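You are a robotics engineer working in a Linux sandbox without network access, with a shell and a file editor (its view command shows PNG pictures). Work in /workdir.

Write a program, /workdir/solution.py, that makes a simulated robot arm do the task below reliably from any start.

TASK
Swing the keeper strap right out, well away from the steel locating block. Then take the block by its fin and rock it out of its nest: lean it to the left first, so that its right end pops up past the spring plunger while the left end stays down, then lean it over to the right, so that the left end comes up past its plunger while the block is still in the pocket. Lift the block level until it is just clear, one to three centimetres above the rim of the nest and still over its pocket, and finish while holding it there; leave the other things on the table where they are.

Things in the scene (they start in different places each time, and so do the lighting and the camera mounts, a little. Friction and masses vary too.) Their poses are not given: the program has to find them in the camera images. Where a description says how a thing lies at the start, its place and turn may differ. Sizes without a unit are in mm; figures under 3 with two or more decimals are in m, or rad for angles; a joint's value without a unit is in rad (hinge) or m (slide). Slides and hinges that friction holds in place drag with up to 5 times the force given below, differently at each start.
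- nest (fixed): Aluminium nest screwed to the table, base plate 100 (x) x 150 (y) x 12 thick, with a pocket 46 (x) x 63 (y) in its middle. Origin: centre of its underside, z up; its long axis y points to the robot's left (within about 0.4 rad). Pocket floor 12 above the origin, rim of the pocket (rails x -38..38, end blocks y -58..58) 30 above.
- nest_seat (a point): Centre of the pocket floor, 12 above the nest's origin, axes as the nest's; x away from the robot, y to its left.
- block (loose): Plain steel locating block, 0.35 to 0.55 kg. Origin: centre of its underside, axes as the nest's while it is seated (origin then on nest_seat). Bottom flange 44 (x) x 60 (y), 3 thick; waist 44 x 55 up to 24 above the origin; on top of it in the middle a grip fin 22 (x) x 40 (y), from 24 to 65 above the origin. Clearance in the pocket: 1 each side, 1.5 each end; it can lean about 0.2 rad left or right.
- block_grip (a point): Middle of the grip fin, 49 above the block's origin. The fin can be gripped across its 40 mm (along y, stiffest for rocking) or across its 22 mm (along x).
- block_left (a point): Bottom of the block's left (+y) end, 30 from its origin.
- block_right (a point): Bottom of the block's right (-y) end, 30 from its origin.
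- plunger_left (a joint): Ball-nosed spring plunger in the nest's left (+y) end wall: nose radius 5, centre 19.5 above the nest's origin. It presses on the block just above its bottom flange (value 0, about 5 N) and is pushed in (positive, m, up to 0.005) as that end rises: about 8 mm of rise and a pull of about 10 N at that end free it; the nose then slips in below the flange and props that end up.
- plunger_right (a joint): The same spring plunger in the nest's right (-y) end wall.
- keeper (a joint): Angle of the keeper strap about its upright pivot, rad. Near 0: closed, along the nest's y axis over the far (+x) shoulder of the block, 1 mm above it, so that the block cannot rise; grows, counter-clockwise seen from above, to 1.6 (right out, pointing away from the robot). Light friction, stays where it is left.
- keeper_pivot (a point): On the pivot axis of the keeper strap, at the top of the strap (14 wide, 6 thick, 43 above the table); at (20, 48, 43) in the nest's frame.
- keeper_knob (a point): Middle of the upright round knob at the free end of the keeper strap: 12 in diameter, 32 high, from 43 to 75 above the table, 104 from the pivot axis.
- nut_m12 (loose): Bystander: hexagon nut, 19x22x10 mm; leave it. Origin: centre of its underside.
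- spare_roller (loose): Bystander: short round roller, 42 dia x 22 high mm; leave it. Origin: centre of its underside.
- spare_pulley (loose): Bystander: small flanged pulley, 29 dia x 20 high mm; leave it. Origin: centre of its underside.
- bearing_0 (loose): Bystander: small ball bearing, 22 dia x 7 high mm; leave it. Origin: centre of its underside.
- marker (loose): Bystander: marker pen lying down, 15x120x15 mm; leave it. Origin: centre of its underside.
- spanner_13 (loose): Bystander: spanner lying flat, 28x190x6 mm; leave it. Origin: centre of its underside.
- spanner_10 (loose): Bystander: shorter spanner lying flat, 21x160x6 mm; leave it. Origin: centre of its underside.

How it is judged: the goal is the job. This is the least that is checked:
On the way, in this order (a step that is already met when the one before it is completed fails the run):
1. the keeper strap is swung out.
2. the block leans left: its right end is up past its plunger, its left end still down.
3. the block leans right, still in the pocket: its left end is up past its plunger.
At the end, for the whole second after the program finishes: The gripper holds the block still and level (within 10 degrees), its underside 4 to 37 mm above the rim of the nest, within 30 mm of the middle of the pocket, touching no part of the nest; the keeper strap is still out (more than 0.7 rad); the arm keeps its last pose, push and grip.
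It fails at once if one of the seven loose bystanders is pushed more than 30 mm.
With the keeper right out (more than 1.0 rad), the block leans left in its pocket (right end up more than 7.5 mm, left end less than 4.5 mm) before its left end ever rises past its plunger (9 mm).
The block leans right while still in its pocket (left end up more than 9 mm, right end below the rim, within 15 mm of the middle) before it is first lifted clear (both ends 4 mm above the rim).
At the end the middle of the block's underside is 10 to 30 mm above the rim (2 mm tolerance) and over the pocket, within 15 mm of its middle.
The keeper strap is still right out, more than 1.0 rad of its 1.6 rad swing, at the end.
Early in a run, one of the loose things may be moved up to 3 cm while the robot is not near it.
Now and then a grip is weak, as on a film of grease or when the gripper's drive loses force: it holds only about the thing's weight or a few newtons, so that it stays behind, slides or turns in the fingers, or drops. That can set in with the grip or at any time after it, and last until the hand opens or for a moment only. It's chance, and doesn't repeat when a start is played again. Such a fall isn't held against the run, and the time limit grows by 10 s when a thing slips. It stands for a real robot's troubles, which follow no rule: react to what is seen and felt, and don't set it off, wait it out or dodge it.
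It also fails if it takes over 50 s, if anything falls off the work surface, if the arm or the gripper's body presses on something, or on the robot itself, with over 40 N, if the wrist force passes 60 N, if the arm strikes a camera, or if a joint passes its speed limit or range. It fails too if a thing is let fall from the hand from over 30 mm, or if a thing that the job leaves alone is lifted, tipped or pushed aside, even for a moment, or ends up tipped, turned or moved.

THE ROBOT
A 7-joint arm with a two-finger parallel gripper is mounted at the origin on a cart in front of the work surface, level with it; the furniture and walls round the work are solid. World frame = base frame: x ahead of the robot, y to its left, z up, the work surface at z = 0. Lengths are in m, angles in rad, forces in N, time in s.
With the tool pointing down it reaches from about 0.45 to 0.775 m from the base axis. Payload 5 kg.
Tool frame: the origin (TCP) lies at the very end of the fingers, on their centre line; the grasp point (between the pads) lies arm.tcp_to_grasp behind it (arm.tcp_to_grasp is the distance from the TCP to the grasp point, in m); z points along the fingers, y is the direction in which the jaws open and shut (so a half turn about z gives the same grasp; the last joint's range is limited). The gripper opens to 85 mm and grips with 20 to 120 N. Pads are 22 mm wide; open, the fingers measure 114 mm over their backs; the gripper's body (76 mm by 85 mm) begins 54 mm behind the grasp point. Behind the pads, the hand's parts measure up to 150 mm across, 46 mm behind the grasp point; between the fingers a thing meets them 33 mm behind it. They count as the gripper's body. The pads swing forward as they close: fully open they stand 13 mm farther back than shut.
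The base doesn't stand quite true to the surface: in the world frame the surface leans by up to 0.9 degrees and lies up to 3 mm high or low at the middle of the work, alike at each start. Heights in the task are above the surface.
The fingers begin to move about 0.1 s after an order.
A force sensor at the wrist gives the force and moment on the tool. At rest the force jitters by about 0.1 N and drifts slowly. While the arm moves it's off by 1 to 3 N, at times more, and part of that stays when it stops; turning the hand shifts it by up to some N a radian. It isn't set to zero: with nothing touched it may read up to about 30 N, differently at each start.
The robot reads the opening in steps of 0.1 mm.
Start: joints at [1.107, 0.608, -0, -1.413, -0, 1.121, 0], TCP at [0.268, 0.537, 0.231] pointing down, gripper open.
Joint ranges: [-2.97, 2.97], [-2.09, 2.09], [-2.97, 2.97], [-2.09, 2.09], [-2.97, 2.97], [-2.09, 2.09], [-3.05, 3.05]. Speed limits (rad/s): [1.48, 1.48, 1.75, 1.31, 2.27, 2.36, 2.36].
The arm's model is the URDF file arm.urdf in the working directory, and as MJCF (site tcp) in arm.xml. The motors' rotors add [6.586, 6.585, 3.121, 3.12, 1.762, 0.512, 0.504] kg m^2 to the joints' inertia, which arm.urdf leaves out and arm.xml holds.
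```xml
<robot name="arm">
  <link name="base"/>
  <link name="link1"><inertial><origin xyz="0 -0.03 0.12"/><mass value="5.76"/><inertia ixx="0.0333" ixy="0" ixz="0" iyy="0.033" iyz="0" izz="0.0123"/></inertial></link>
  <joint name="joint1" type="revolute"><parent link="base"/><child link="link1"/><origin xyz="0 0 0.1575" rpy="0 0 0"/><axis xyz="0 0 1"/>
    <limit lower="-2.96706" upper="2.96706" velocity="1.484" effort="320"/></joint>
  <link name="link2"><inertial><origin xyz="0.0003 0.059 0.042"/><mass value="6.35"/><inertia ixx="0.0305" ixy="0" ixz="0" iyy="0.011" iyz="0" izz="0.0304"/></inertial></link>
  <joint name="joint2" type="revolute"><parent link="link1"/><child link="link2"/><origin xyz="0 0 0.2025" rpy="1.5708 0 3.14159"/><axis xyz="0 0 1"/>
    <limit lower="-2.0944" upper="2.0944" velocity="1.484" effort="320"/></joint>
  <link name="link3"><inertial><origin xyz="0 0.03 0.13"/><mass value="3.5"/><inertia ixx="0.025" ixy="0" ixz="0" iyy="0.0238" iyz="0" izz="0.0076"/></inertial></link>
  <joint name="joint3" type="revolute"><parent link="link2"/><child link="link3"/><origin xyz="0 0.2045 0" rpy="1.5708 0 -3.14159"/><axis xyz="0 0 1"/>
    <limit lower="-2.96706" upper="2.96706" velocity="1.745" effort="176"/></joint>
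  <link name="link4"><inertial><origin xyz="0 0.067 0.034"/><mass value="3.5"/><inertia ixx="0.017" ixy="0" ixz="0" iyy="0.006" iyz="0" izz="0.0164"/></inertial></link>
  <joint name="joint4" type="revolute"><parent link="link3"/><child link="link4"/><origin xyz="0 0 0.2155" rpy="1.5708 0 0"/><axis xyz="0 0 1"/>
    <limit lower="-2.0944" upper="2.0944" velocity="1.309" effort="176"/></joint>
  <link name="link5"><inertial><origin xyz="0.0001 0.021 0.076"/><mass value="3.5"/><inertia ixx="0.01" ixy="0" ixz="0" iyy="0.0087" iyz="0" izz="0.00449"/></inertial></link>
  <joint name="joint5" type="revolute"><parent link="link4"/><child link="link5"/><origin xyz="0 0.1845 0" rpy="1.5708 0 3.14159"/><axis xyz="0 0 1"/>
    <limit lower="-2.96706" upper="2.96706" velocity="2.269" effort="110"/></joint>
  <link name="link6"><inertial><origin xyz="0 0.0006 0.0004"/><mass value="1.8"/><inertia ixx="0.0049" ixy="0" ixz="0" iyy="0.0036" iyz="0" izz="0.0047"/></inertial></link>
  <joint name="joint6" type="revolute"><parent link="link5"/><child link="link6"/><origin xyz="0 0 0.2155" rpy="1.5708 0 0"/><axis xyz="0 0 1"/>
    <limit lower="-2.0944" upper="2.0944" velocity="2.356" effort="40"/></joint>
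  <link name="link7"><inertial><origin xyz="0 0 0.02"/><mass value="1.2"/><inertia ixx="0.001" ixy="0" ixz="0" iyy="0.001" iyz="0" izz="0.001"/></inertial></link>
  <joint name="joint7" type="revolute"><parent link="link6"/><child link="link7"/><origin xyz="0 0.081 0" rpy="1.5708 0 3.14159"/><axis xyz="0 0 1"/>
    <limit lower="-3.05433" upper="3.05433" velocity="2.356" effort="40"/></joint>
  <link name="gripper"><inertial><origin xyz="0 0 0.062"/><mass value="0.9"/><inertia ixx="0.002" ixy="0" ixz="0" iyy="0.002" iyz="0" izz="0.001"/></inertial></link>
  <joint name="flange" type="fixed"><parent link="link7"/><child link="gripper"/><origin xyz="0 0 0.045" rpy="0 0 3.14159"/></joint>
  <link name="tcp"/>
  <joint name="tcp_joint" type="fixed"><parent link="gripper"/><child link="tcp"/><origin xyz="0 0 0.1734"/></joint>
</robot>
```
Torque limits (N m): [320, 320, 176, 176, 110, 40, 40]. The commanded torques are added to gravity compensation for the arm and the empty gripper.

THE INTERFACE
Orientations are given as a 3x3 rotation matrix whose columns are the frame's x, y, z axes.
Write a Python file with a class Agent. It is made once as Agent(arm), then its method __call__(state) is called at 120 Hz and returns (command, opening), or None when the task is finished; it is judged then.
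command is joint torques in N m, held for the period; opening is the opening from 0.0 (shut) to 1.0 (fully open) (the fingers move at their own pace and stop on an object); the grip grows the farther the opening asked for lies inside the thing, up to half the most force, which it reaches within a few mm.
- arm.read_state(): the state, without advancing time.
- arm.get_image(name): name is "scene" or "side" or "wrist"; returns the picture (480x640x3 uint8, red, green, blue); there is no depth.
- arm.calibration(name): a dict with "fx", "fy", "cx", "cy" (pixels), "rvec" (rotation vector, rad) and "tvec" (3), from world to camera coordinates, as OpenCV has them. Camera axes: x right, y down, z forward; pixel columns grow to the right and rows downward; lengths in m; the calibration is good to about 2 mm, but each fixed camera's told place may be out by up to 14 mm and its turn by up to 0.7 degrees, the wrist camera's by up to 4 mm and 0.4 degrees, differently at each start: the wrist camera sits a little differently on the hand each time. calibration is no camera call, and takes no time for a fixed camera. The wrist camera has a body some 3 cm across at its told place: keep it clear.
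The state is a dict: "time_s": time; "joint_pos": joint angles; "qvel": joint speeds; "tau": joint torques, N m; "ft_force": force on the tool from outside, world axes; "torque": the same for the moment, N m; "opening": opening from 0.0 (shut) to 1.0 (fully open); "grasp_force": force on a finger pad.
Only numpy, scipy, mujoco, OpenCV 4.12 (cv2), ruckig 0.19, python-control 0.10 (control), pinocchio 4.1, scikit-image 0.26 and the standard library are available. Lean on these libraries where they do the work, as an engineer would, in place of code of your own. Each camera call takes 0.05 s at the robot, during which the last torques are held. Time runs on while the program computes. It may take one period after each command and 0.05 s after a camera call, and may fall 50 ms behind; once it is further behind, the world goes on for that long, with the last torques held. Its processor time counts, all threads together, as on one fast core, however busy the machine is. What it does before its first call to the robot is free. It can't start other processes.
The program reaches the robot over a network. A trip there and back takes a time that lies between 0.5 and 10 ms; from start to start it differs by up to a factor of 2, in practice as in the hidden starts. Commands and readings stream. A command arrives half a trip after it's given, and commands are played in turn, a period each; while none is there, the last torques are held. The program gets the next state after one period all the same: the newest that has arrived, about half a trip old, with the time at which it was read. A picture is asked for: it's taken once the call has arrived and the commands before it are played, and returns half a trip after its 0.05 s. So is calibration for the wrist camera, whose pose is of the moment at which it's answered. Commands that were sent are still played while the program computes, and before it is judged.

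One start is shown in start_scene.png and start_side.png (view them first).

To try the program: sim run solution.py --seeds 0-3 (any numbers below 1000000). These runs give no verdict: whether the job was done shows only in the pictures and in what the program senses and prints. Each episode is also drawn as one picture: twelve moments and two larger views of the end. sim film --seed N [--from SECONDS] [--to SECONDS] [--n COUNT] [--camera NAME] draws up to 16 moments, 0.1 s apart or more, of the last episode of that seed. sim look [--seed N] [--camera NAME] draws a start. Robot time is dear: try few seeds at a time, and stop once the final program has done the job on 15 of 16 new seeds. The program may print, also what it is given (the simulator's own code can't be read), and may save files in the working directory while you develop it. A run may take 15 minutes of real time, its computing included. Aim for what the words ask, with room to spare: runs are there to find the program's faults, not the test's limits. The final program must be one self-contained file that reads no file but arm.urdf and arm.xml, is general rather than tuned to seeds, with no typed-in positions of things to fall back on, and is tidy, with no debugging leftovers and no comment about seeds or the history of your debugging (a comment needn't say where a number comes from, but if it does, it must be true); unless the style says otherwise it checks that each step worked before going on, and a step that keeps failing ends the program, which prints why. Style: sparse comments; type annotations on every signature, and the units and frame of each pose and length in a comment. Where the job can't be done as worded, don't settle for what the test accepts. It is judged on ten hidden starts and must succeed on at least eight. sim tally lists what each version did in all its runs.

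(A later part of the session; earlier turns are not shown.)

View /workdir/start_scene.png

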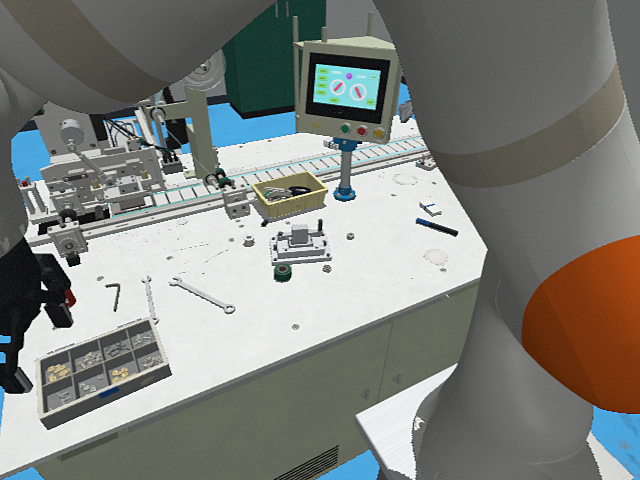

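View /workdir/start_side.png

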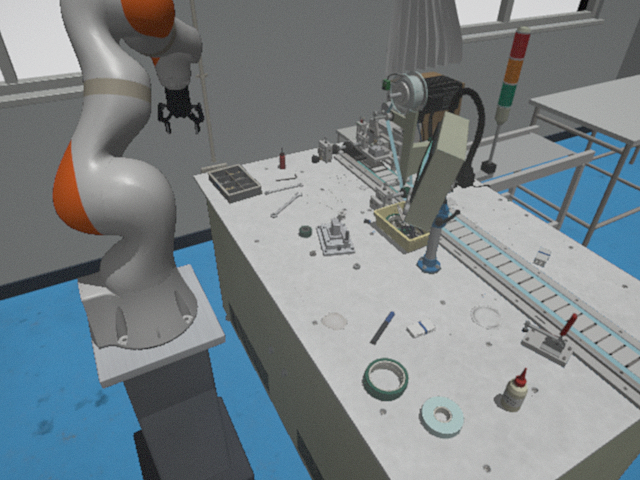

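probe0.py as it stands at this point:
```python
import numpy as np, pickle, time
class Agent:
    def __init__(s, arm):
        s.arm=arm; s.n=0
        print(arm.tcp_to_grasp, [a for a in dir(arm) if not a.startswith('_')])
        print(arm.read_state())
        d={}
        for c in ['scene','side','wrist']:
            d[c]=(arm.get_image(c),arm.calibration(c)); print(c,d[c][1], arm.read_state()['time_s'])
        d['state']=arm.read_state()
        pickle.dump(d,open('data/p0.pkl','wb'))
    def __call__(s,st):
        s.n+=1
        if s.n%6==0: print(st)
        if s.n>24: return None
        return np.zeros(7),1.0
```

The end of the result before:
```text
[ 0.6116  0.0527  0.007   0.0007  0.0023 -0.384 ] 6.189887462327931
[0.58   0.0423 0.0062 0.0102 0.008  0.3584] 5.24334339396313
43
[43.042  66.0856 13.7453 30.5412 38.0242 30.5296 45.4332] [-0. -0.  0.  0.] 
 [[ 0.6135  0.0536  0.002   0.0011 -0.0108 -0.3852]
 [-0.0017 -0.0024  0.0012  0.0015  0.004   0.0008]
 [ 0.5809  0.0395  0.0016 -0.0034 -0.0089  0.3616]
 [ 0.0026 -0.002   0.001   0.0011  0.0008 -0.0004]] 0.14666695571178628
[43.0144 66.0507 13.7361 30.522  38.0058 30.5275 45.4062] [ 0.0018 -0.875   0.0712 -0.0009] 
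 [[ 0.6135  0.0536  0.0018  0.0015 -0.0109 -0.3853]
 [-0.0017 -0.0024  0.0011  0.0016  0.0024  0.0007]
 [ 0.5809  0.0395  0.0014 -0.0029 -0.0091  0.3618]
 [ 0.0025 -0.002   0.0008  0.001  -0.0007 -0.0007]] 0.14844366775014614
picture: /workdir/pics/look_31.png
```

```bash
cd /workdir; cat > an4.py <<'E'
import pickle,numpy as np,cv2
d=pickle.load(open('data/p0.pkl','rb'));im,c=d['scene']
K=np.array([[c['fx'],0,c['cx']],[0,c['fy'],c['cy']],[0,0,1]]);R=cv2.Rodrigues(c['rvec'])[0]
H=K@np.c_[R[:,0],R[:,1],c['tvec']+R[:,2]*.012]
A=np.array([[0,-.001,.8],[-.001,0,.2],[0,0,1]])
s=cv2.SIFT_create();mask=np.zeros((480,640),np.uint8);mask[150:440,30:440]=255;mask[215:300,230:380]=0
k0,d0=s.detectAndCompute(cv2.cvtColor(im,cv2.COLOR_RGB2GRAY),mask);out=[]
for i in list(range(1,7))+list(range(8,32)):
    I=cv2.imread(f'pics/look_{i}.png');k,dd=s.detectAndCompute(cv2.cvtColor(I,cv2.COLOR_BGR2GRAY),None)
    M=[a for a,b in cv2.BFMatcher().knnMatch(d0,dd,k=2) if a.distance<.75*b.distance]
    G,_=cv2.findHomography(np.float32([k0[a.queryIdx].pt for a in M]),np.float32([k[a.trainIdx].pt for a in M]),cv2.RANSAC,1.5)
    W=cv2.warpPerspective(I,G@H@A,(320,320),flags=cv2.INTER_CUBIC|cv2.WARP_INVERSE_MAP)
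    cv2.line(W,(200,0),(200,320),(0,0,255));cv2.line(W,(0,200),(320,200),(0,0,255));cv2.putText(W,str(i-1 if i<7 else i-2),(5,310),0,.8,(255,0,0),2);out.append(W)
cv2.imwrite('m.png',np.vstack([np.hstack(out[i:i+6]) for i in range(0,30,6)]))
E
python3 an4.py
```

View /workdir/m.png

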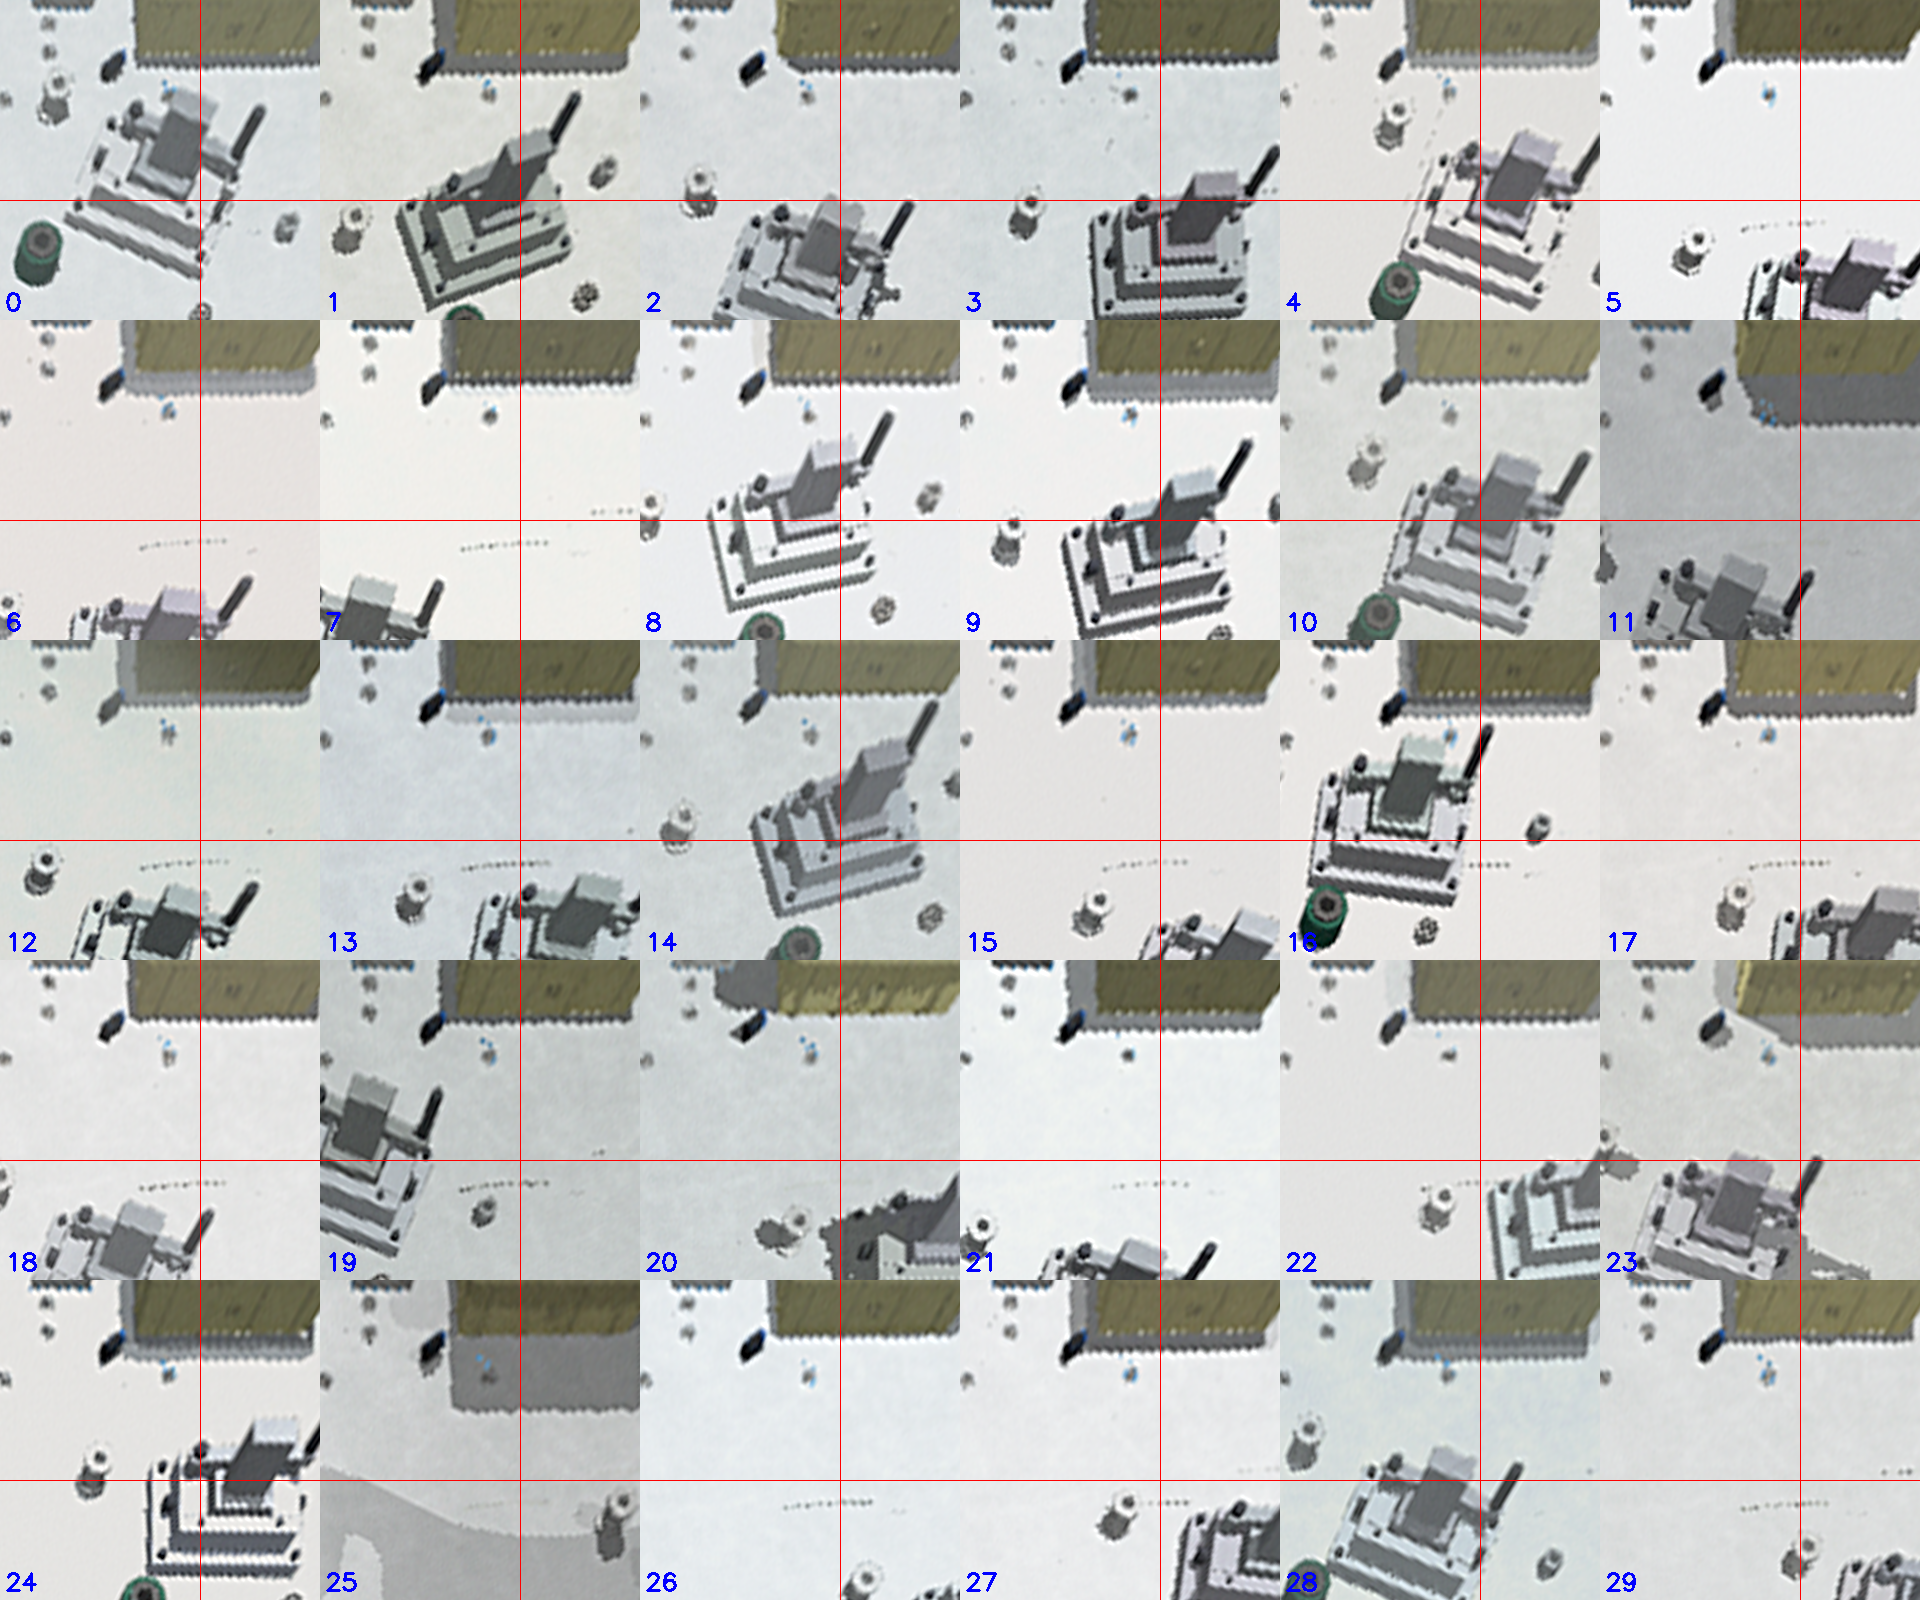

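```bash
cd /workdir; sed -i 's/A=np.array(\[\[0,-.001,.8\],\[-.001,0,.2\]/A=np.array([[0,-.0025,.8],[-.0025,0,.4]/; s/(320,320),flags/(320,220),flags/; s/cv2.line(W,(200,0),(200,320)/cv2.line(W,(160,0),(160,320)/; s/(0,200),(320,200)/(0,120),(320,120)/; s/(5,310)/(5,210)/; s/range(8,32)/range(8,50)/; s/range(0,30,6)/range(0,48,6)/' an4.py; for s in $(seq 30 47); do sim look --seed $s; done | tail -1; python3 an4.py
```

View /workdir/m.png

```text
picture: /workdir/pics/look_49.png
```

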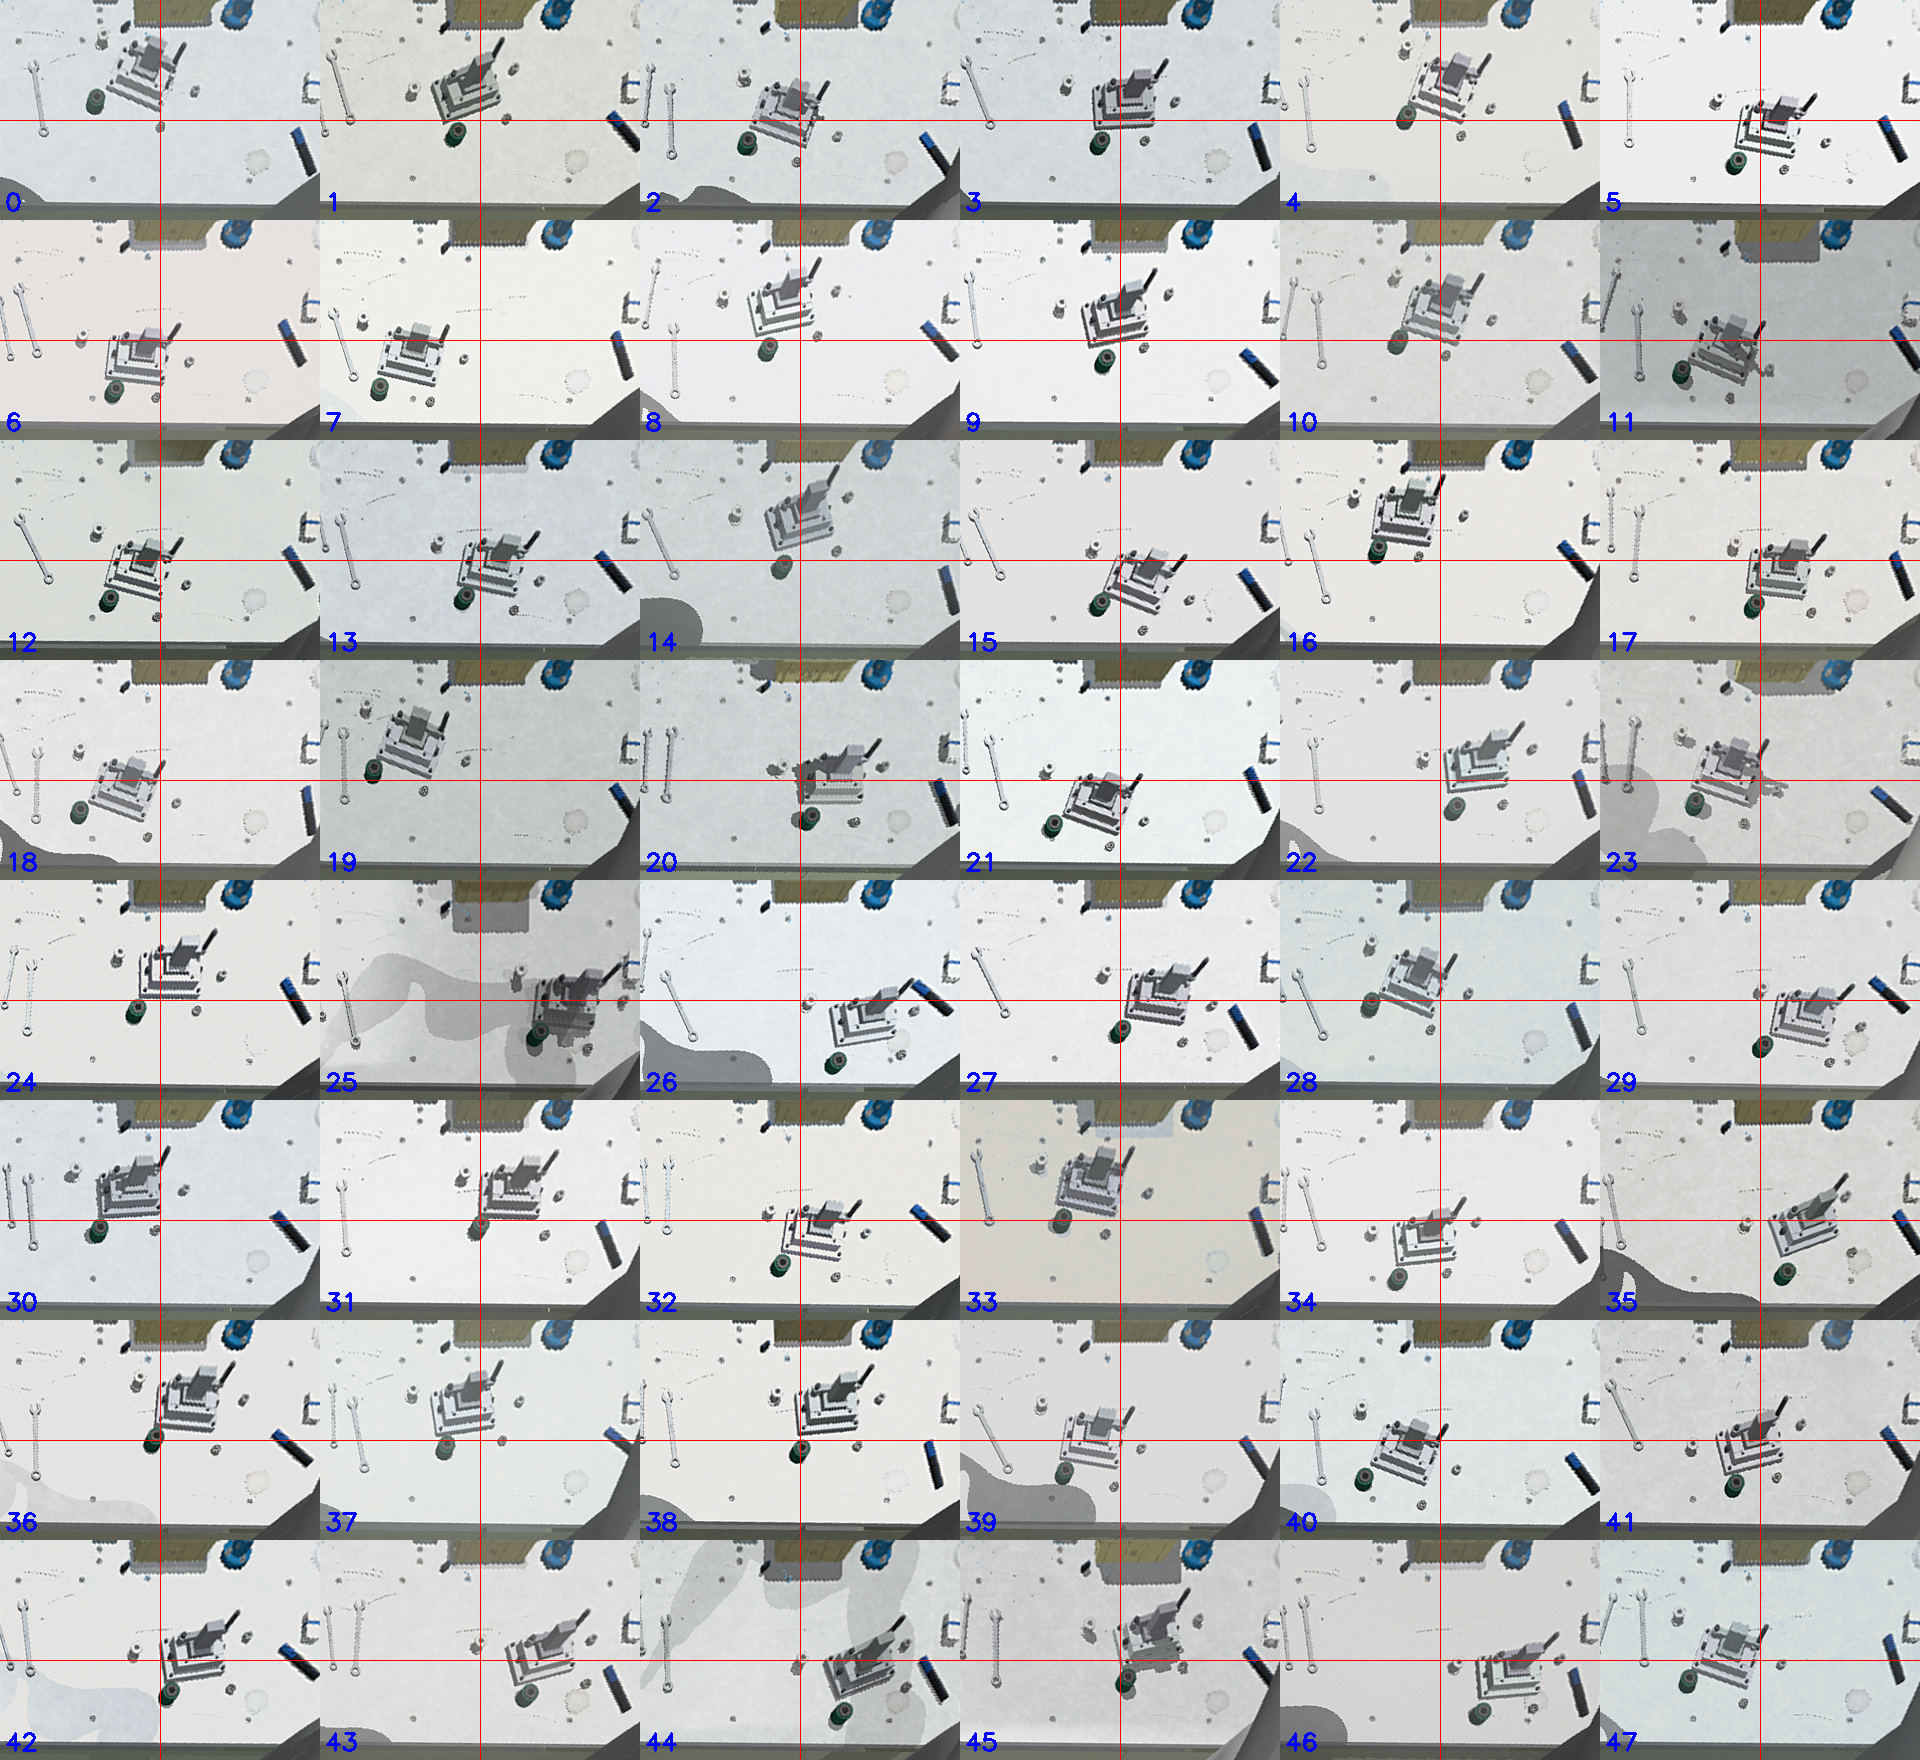

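```bash
cd /workdir; cat > part_a.py <<'E'
"""Swing the keeper out, rock the locating block out of its nest and hold it just clear.

Lengths are in m, angles in rad, forces in N. A pose is a 4x4 transform, and a name
a_T_b is the pose of frame b in frame a. Frames: world (robot base), nest, block,
tool (at the TCP) and cam (the wrist camera).
"""
from collections import deque
from dataclasses import dataclass
from itertools import product
from typing import Any, Callable, Generator, Optional, Sequence

import cv2
import mujoco
import numpy as np
from scipy.optimize import least_squares
from scipy.spatial import cKDTree
from scipy.spatial.transform import Rotation

Array = np.ndarray
Steps = Generator[None, None, Any]  # yields once per control period

DT = 1 / 120  # s
MM = 1e-3

# Nest frame, m.
FLOOR_Z = 12 * MM
RIM_Z = 30 * MM
PIVOT = np.array([20, 48, 0]) * MM
STRAP_Z = 43 * MM
STRAP_HALF_WIDTH = 7 * MM
KNOB_REACH = 104 * MM
KNOB_RADIUS = 6 * MM
KNOB_TOP_Z = 75 * MM
# Dark discs on the nest, measured in wrist pictures: plate screws, rail screws, pivot cap.
CORNERS = list(product((1, -1), repeat=2))
DISCS = np.array([(43 * a, 66 * b, 13.7) for a, b in CORNERS]
                 + [(30.5 * a, 38 * b, 30.5) for a, b in CORNERS] + [(20, 48, 45.4)]) * MM
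DISC_RADII = np.array([5] * 4 + [3.5] * 4 + [7]) * MM
MAX_NEST_YAW = 0.7  # rad, world frame

# Block frame, m.
HALF_LENGTH = 30 * MM
FIN_WIDTH = 40 * MM
GRIP_Z = 49 * MM

JAW_SPAN = 85 * MM


class Failure(Exception):
    """A step that cannot be completed."""


def pose(xyz: Sequence[float] = (0, 0, 0), rotvec: Sequence[float] = (0, 0, 0)) -> Array:
    """Pose from a translation (m) and a rotation vector (rad), both in the parent frame."""
    out = np.eye(4)
    out[:3, :3] = cv2.Rodrigues(np.array(rotvec, float))[0]
    out[:3, 3] = xyz
    return out


def pose6(vector: Array) -> Array:
    return pose(vector[:3], vector[3:6])


def rotvec_of(transform: Array) -> Array:
    return Rotation.from_matrix(transform[:3, :3]).as_rotvec()


def apply(a_T_b: Array, points: Array) -> Array:
    """Points (m) from frame b to frame a."""
    return points @ a_T_b[:3, :3].T + a_T_b[:3, 3]


def blend(start: Array, end: Array, share: float) -> Array:
    """The pose `share` of the way between two poses of the same frame."""
    out = start @ pose(rotvec=share * rotvec_of(np.linalg.inv(start) @ end))
    out[:3, 3] = (1 - share) * start[:3, 3] + share * end[:3, 3]
    return out


def hand_down(xyz: Sequence[float], yaw: float = 0.0, lean: float = 0.0) -> Array:
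    """Tool pose at xyz (m), pointing down, the wrist leaning (rad) to the camera's side."""
    return pose(xyz, (0, 0, yaw)) @ pose(rotvec=(0, lean, 0)) @ np.diag([1.0, -1, -1, 1])


def knob_place(angle: float, height: float) -> Array:
    """Point on the knob's axis in the nest frame, m."""
    return PIVOT + [KNOB_REACH * np.sin(angle), -KNOB_REACH * np.cos(angle), height]


@dataclass
class Picture:
    log_grey: Array
    focal: Array  # px
    centre: Array  # px
    world_T_cam: Array  # as told by the robot, without the mounting error

    @classmethod
    def of(cls, rgb: Array, calibration: dict) -> "Picture":
        # In the logarithm an edge has about the same contrast in light and in shadow.
        grey = cv2.cvtColor(rgb.astype(np.float32), cv2.COLOR_RGB2GRAY)
        return cls(cv2.GaussianBlur(np.log(grey + 8), (0, 0), 0.7),
                   np.array([calibration["fx"], calibration["fy"]]),
                   np.array([calibration["cx"], calibration["cy"]]),
                   np.linalg.inv(pose(calibration["tvec"], calibration["rvec"])))

    def project(self, points: Array) -> Array:
        """Pixels of points in the camera frame (m)."""
        return points[..., :2] / points[..., 2:] * self.focal + self.centre

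    def sample(self, pixels: Array, image: Optional[Array] = None) -> Array:
        image = self.log_grey if image is None else image
        grid = pixels.reshape(-1, pixels.shape[-2], 2).astype(np.float32)
        values = cv2.remap(image, grid, None, cv2.INTER_LINEAR, borderMode=cv2.BORDER_REPLICATE)
        return values.reshape(pixels.shape[:-1] + image.shape[2:])

    def on_plane(self, pixels: Array, height: float) -> Array:
        """World x, y (m) at which the pixels' rays reach a height."""
        rays = np.c_[(pixels - self.centre) / self.focal, np.ones(len(pixels))]
        rays = rays @ self.world_T_cam[:3, :3].T
        eye = self.world_T_cam[:3, 3]
        return eye[:2] + rays[:, :2] * (height - eye[2]) / rays[:, 2:]


def circle(count: int) -> Array:
    angles = np.linspace(0, 2 * np.pi, count, endpoint=False)
    return np.c_[np.cos(angles), np.sin(angles), np.zeros(count)]


def dark_spots(picture: Picture) -> Array:
    """Pixels of screw-sized spots that are darker than their surroundings on nearly all sides."""
    image = picture.log_grey
    scale = picture.focal[0] / (picture.world_T_cam[2, 3] - RIM_Z)  # px per m
    core = cv2.GaussianBlur(image, (0, 0), 1.5 * MM * scale)
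    response = np.zeros_like(image)
    for radius in (5.5 * MM, 7 * MM):
        total = np.zeros_like(image)
        for dx, dy in np.rint(circle(12)[:, :2] * radius * scale).astype(int):
            total += np.clip(np.roll(image, (dy, dx), (0, 1)) - core, -0.25, 0.25)
        response = np.maximum(response, total / 12)
    response = cv2.GaussianBlur(response, (0, 0), 1.5 * MM * scale)
    rows, cols = np.nonzero((response == cv2.dilate(response, np.ones((7, 7)))) & (response > 0.12))
    best = np.argsort(-response[rows, cols])[:150]
    return np.c_[cols[best], rows[best]].astype(float)


def search_nest(picture: Picture) -> Optional[Array]:
    """Rough world_T_nest, from the best match of the disc pattern to the dark spots."""
    spots = dark_spots(picture)
    if len(spots) < 5:
        return None
    places = [picture.on_plane(spots, z) @ [1, 1j] for z in DISCS[:, 2]]
    pattern = DISCS[:, :2] @ [1, 1j]
    turns, shifts = [], []
    for a, b in zip(*np.triu_indices(8, 1)):
        ratio = (places[b][None] - places[a][:, None]) / (pattern[b] - pattern[a])
        i, j = np.nonzero((abs(abs(ratio) - 1) < 0.05) & (abs(np.angle(ratio)) < MAX_NEST_YAW))
        turn = ratio[i, j] / abs(ratio[i, j])
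        turns.append(turn)
        shifts.append((places[a][i] + places[b][j] - turn * (pattern[a] + pattern[b])) / 2)
    turn, shift = np.concatenate(turns), np.concatenate(shifts)
    score = np.zeros(len(turn))
    for found, disc in zip(places, pattern):
        expected = shift + turn * disc
        miss, _ = cKDTree(np.c_[found.real, found.imag]).query(np.c_[expected.real, expected.imag])
        score += np.exp(-(miss / (3.5 * MM)) ** 2)
    if len(score) == 0 or score.max() < 4:
        return None
    best = score.argmax()
    return pose((shift[best].real, shift[best].imag, 0), (0, 0, np.angle(turn[best])))


def find_discs(picture: Picture, cam_T_nest: Array, reach: float) -> dict[int, Array]:
    """Centre pixels, by index, of the discs seen whole within `reach` (m) of where expected."""
    found = {}
    ring = circle(24)
    offsets = np.array([(x, y, 0) for x in range(-6, 7) for y in range(-6, 7)]) / 6
    for index, (centre, radius) in enumerate(zip(DISCS, DISC_RADII)):
        margin = max(0.5 * MM, apply(cam_T_nest, centre)[2] / picture.focal[0])
        for span in (reach, reach / 6):
            centres = centre + offsets * span
            outer, inner = (
                picture.sample(picture.project(apply(cam_T_nest, centres[:, None] + ring * r)))
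                for r in (radius + margin, radius - margin))
            contrast = np.tanh((outer - inner) / 0.3)
            best = contrast.mean(axis=1).argmax()
            centre = centres[best]
        if contrast[best].mean() > 0.5 and np.sort(contrast[best])[2] > 0.15:
            found[index] = picture.project(apply(cam_T_nest, centre))
    return found


class NestMap:
    """The nest's pose and the wrist camera's mounting error, fitted to all pictures so far."""

    # Standard deviations of nest pose (world frame) and mounting error (cam frame): m, rad.
    SPREAD = np.array([1, 1, 0.003, 0.015, 0.015, 1] + [0.003] * 3 + [0.005] * 3)
    PIXEL_NOISE = 0.3

    def __init__(self, world_T_nest: Array) -> None:
        self.prior = np.r_[world_T_nest[:3, 3], rotvec_of(world_T_nest), np.zeros(6)]
        self.fit = self.prior.copy()
        self.sightings: list[tuple[Picture, Array, Array]] = []

    @property
    def world_T_nest(self) -> Array:
        return pose6(self.fit)

    def cam_T_nest(self, picture: Picture, fit: Optional[Array] = None) -> Array:
        fit = self.fit if fit is None else fit
        return np.linalg.inv(picture.world_T_cam @ pose6(fit[6:])) @ pose6(fit)

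    def _misfit(self, fit: Array) -> Array:
        misses = [(picture.project(apply(self.cam_T_nest(picture, fit), points)) - pixels).ravel()
                  for picture, points, pixels in self.sightings]
        return np.r_[np.concatenate(misses) / self.PIXEL_NOISE, (fit - self.prior) / self.SPREAD]

    def add(self, picture: Picture, reach: float) -> bool:
        """Refine the fit with a picture, unless it shows too few discs that agree."""
        found = find_discs(picture, self.cam_T_nest(picture), reach)
        if len(found) < 4:
            return False
        points, pixels = DISCS[list(found)], np.array(list(found.values()))
        self.sightings.append((picture, points, pixels))
        fit = least_squares(self._misfit, self.fit, loss="soft_l1", f_scale=2.0,
                            x_scale="jac", ftol=1e-3, max_nfev=12).x
        seen = picture.project(apply(self.cam_T_nest(picture, fit), points))
        agree = np.linalg.norm(seen - pixels, axis=1) < 1.5
        self.sightings.pop()
        if agree.sum() < 4:
            return False
        self.sightings.append((picture, points[agree], pixels[agree]))
        self.fit = fit
        return True


def keeper_angle(picture: Picture, cam_T_nest: Array) -> Optional[float]:
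    """The keeper's angle (rad), from the outline of its strap and of its dark knob."""
    angles = np.arange(-0.1, 1.7, 0.004)
    along = np.c_[np.sin(angles), -np.cos(angles), 0 * angles][:, None]
    across = np.cross([0, 0, 1], along)

    def shade(points: Array) -> Array:
        return picture.sample(picture.project(apply(cam_T_nest, points)))

    def step(edge: Array, outward: Array) -> Array:
        change = shade(edge + 0.8 * MM * outward) - shade(edge - 0.8 * MM * outward)
        return np.tanh(change / 0.15)

    spine = PIVOT + [0, 0, STRAP_Z] + along * np.linspace(0.15, 0.85, 30)[:, None] * KNOB_REACH
    strap = sum(abs(step(spine + side * STRAP_HALF_WIDTH * across, side * across)).mean(axis=1)
                for side in (1, -1)) / 2
    axis = PIVOT + along * KNOB_REACH + np.linspace([0, 0, STRAP_Z], [0, 0, KNOB_TOP_Z], 12)
    sideways = np.cross([0, 0, 1], axis - np.linalg.inv(cam_T_nest)[:3, 3])
    sideways /= np.linalg.norm(sideways, axis=-1, keepdims=True)
    knob = sum(step(axis + side * KNOB_RADIUS * sideways, side * sideways).mean(axis=1)
               for side in (1, -1)) / 2
    score = strap + knob
    return float(angles[score.argmax()]) if score.max() > 0.9 else None

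E
cat > part_c.py <<'E'

class Servo:
    """Computed-torque control of the arm towards a tool pose. It gives way like a stiff spring."""

    STIFFNESS = 400.0  # 1/s^2
    DAMPING = 32.0  # 1/s
    IK_JOINTS = [0, 1, 3, 4, 5, 6]  # joint 3 stays put, which keeps the elbow up
    LIMIT_MARGIN = 0.02  # rad

    def __init__(self, joints: Array) -> None:
        self.model = mujoco.MjModel.from_xml_path("arm.xml")
        self.model.opt.gravity[:] = 0  # the robot compensates gravity itself
        self.data = mujoco.MjData(self.model)
        self.goal = self.tool_pose(joints)  # world_T_tool
        self.path = deque([joints.copy()] * 4, maxlen=4)
        self.recent = deque([np.zeros(7)], maxlen=12)

    def tool_pose(self, joints: Array) -> Array:
        """world_T_tool."""
        self.data.qpos[:] = joints
        mujoco.mj_kinematics(self.model, self.data)
        out = pose(self.data.site("tcp").xpos)
        out[:3, :3] = self.data.site("tcp").xmat.reshape(3, 3)
        return out

    def _joint_goal(self) -> Array:
        joints = self.path[-1].copy()
        jacobian = np.zeros((6, 7))
        for _ in range(2):
            now = self.tool_pose(joints)
            mujoco.mj_comPos(self.model, self.data)
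            mujoco.mj_jacSite(self.model, self.data, jacobian[:3], jacobian[3:], 0)
            error = np.r_[self.goal[:3, 3] - now[:3, 3], rotvec_of(self.goal @ np.linalg.inv(now))]
            joints[self.IK_JOINTS] += np.linalg.solve(jacobian[:, self.IK_JOINTS], error)
        limit = self.model.jnt_range[:, 1] - self.LIMIT_MARGIN
        return np.clip(joints, -limit, limit)

    def torque(self, state: dict, steady: bool) -> Array:
        """Joint torques, N m; if `steady`, their recent mean, which is safe to hold for a while."""
        self.path.append(self._joint_goal())
        q0, q1, q2, q3 = self.path
        # The feed-forward runs ahead of the feedback by about the network's delay.
        wanted = ((q3 - 2 * q2 + q1) / DT ** 2
                  + self.DAMPING * ((q2 - q0) / (2 * DT) - state["qvel"])
                  + self.STIFFNESS * (q1 - state["joint_pos"]))
        self.data.qpos[:] = state["joint_pos"]
        self.data.qvel[:] = state["qvel"]
        mujoco.mj_forward(self.model, self.data)
        torque = np.zeros(7)
        mujoco.mj_mulM(self.model, self.data, torque, wanted)
        self.recent.append(torque + self.data.qfrc_bias)
        return np.mean(self.recent, axis=0) if steady else self.recent[-1]

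E
cat > part_d0.py <<'E'

class Agent:
    def __init__(self, arm):
        self.arm=arm; self.state=arm.read_state(); self.servo=Servo(self.state['joint_pos']); self.gap=JAW_SPAN; self.steady=False; self.job=self.run()
    def __call__(self,state):
        self.state=state
        try: next(self.job)
        except StopIteration: return None
        return self.servo.torque(state,self.steady), self.gap/JAW_SPAN
    def wait(self,T):
        for _ in range(round(T/DT)): yield
    def follow(self,path,T):
        n=round(T/DT)
        for i in range(1,n+1):
            u=i/n; self.servo.goal=path(u**3*(10-15*u+6*u*u)); yield
    def move(self,g,T):
        s=self.servo.goal
        yield from self.follow(lambda u:blend(s,g,u),T)
    def look(self):
        yield from self.wait(.2)
        self.steady=True; yield
        self.steady=False
        return Picture.of(self.arm.get_image('wrist'),self.arm.calibration('wrist'))
    def run(self):
        yield from self.move(hand_down((.48,0,.37),0,-.33),2.6)
        pic=yield from self.look()
        self.nest=nest=NestMap(search_nest(pic)); print(nest.add(pic,5*MM),nest.fit)
        N=lambda:nest.world_T_nest
        yield from self.move(N()@hand_down((0.01,0,.13)),1.6)
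        pic=yield from self.look(); print(nest.add(pic,7*MM),nest.fit); a=keeper_angle(pic,nest.cam_T_nest(pic)); print(a)
        K=lambda a,z:N()@hand_down(knob_place(a,z),np.pi/2+a/2,.3)
        self.gap=.04
        yield from self.move(K(a,.056)@pose((0,0,-.06)),1.8)
        pic=yield from self.look(); print(nest.add(pic,6*MM),nest.fit); print(keeper_angle(pic,nest.cam_T_nest(pic)))
        yield from self.move(K(a,.056),1.0)
        self.gap=.010
        yield from self.wait(.6)
        yield from self.follow(lambda u:K(a+(1.57-a)*u,.056),2.5)
        self.gap=.03
        yield from self.wait(.4)
        yield from self.move(K(1.57,.056)@pose((0,0,-.06)),.8)
        pic=yield from self.look(); print(nest.add(pic,3*MM),nest.fit); print(keeper_angle(pic,nest.cam_T_nest(pic)))
        self.gap=.06
        B=lambda y,z,r:pose((0,y,FLOOR_Z+z),(r,0,0))
        G=hand_down((0,0,GRIP_Z-.0187+.001))
        yield from self.move(N()@B(0,.055,0)@G,2.5)
        pic=yield from self.look(); print(nest.add(pic,3*MM),nest.fit); print(keeper_angle(pic,nest.cam_T_nest(pic)))
        yield from self.move(N()@B(0,0,0)@G,1.0)
        self.gap=.03
        yield from self.wait(.6)
        yield from self.look()
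        L=lambda r:B(.03,-.0015,-r)@pose((0,-.03,0))
        yield from self.move(N()@L(0)@G,.3)
        yield from self.follow(lambda u:N()@L(.185*u)@G,1.8)
        yield from self.look()
        yield from self.follow(lambda u:N()@blend(L(.185),B(0,.015,.13),u)@G,2.2)
        yield from self.look()
        yield from self.follow(lambda u:N()@blend(B(0,.015,.13),B(0,.019,0),u)@G,1.0)
        yield from self.move(N()@B(0,.038,0)@G,1.0)
        yield from self.look()
E
cat > tail.py <<'E'

import pickle as _p, os as _o, time as _t
np.set_printoptions(precision=4,suppress=True,linewidth=170)
_A=Agent
class _Arm:
    def __init__(s,arm,ag): s.a=arm; s.ag=ag; s.tcp_to_grasp=arm.tcp_to_grasp; s.views=[]
    def read_state(s): return s.a.read_state()
    def get_image(s,n): s.img=s.a.get_image(n); return s.img
    def calibration(s,n):
        c=s.a.calibration(n); s.views.append(dict(img=s.img,cal=c,state=s.ag.state,tool=s.ag.servo.tool_pose(s.ag.state['joint_pos']))); return c
class Agent(_A):
    def __init__(s,arm):
        s._w=_Arm(arm,s); s._log=[]; _A.__init__(s,s._w)
    def __call__(s,st):
        t0=_t.process_time()
        try: r=_A.__call__(s,st)
        except Exception:
            import traceback; print(traceback.format_exc()); r=None
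        s._log.append(dict(st,goal=s.servo.goal,tool=s.servo.tool_pose(st['joint_pos']),cpu=_t.process_time()-t0,gap=s.gap))
        if r is None:
            n=getattr(s,'nest',None); f=f'data/r_{int(_t.time())%100000}_{_o.getpid()}.pkl'; print(f)
            _p.dump(dict(log=s._log,views=s._w.views,fit=None if n is None else n.fit),open(f,'wb'))
        return r
E
cat part_a.py part_c.py > lib0.py
cat > t1.py <<'E'
from lib0 import *
import pickle,glob,time
np.set_printoptions(precision=4,suppress=True,linewidth=170)
for f in sorted(glob.glob('data/p1_*')):
    d=pickle.load(open(f,'rb'));P=[Picture.of(v['img'],v['cal']) for v in d['views'][2:]]
    t=time.process_time();n=NestMap(search_nest(P[0]));print(n.fit,time.process_time()-t)
    for p in P:
        t=time.process_time();print(n.add(p,6e-3),len(n.sightings[-1][1]),n.fit,time.process_time()-t);t=time.process_time();print(keeper_angle(p,n.cam_T_nest(p)),time.process_time()-t)
E
OMP_NUM_THREADS=1 python3 t1.py
```

```text
[ 0.6094  0.0537  0.      0.      0.     -0.3805  0.      0.      0.      0.      0.      0.    ] 0.028349114000000064
True 9 [ 0.6109  0.0532  0.0022  0.0038 -0.0078 -0.386   0.     -0.0007  0.002  -0.0005  0.0003  0.0001] 0.02494282300000006
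0.0200000000000001 0.006222806000000025
True 8 [ 0.6114  0.0517  0.0022  0.0012 -0.0092 -0.3847 -0.     -0.0007  0.002   0.0011  0.0044  0.0009] 0.023612886
0.016000000000000097 0.0069353980000000925
True 6 [ 0.6134  0.0535  0.0021  0.0008 -0.01   -0.3852 -0.0018 -0.0024  0.0014  0.0014  0.0043  0.0013] 0.028926341000000022
0.00800000000000009 0.0062515470000000795
True 6 [ 0.6134  0.0535  0.0022  0.0015 -0.0101 -0.3848 -0.0018 -0.0024  0.0014  0.0013  0.0043  0.0008] 0.019103556999999993
0.00800000000000009 0.0048835979999999335
[0.5777 0.0423 0.     0.     0.     0.3628 0.     0.     0.     0.     0.     0.    ] 0.02695808699999991
True 8 [ 0.579   0.0424  0.0018  0.0012 -0.002   0.3606  0.     -0.0006  0.0017  0.0003  0.0001  0.    ] 0.022435133999999968
0.07200000000000015 0.0068533600000000305
True 7 [ 0.5795  0.042   0.0018 -0.0019 -0.0062  0.361  -0.     -0.0006  0.0017  0.0016  0.001   0.0002] 0.020771643000000006
0.07200000000000015 0.007233484000000012
True 7 [ 0.5809  0.0395  0.0025 -0.0021 -0.0085  0.3645  0.0021 -0.0014  0.0006  0.0022  0.0024 -0.0036] 0.027745852000000015
0.07200000000000015 0.005571718999999975
True 6 [ 0.5809  0.0395  0.0018 -0.0021 -0.0082  0.3611  0.0025 -0.0017  0.0013  0.002   0.0011 -0.0003] 0.02302367999999999
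0.07200000000000015 0.006583859000000025
```

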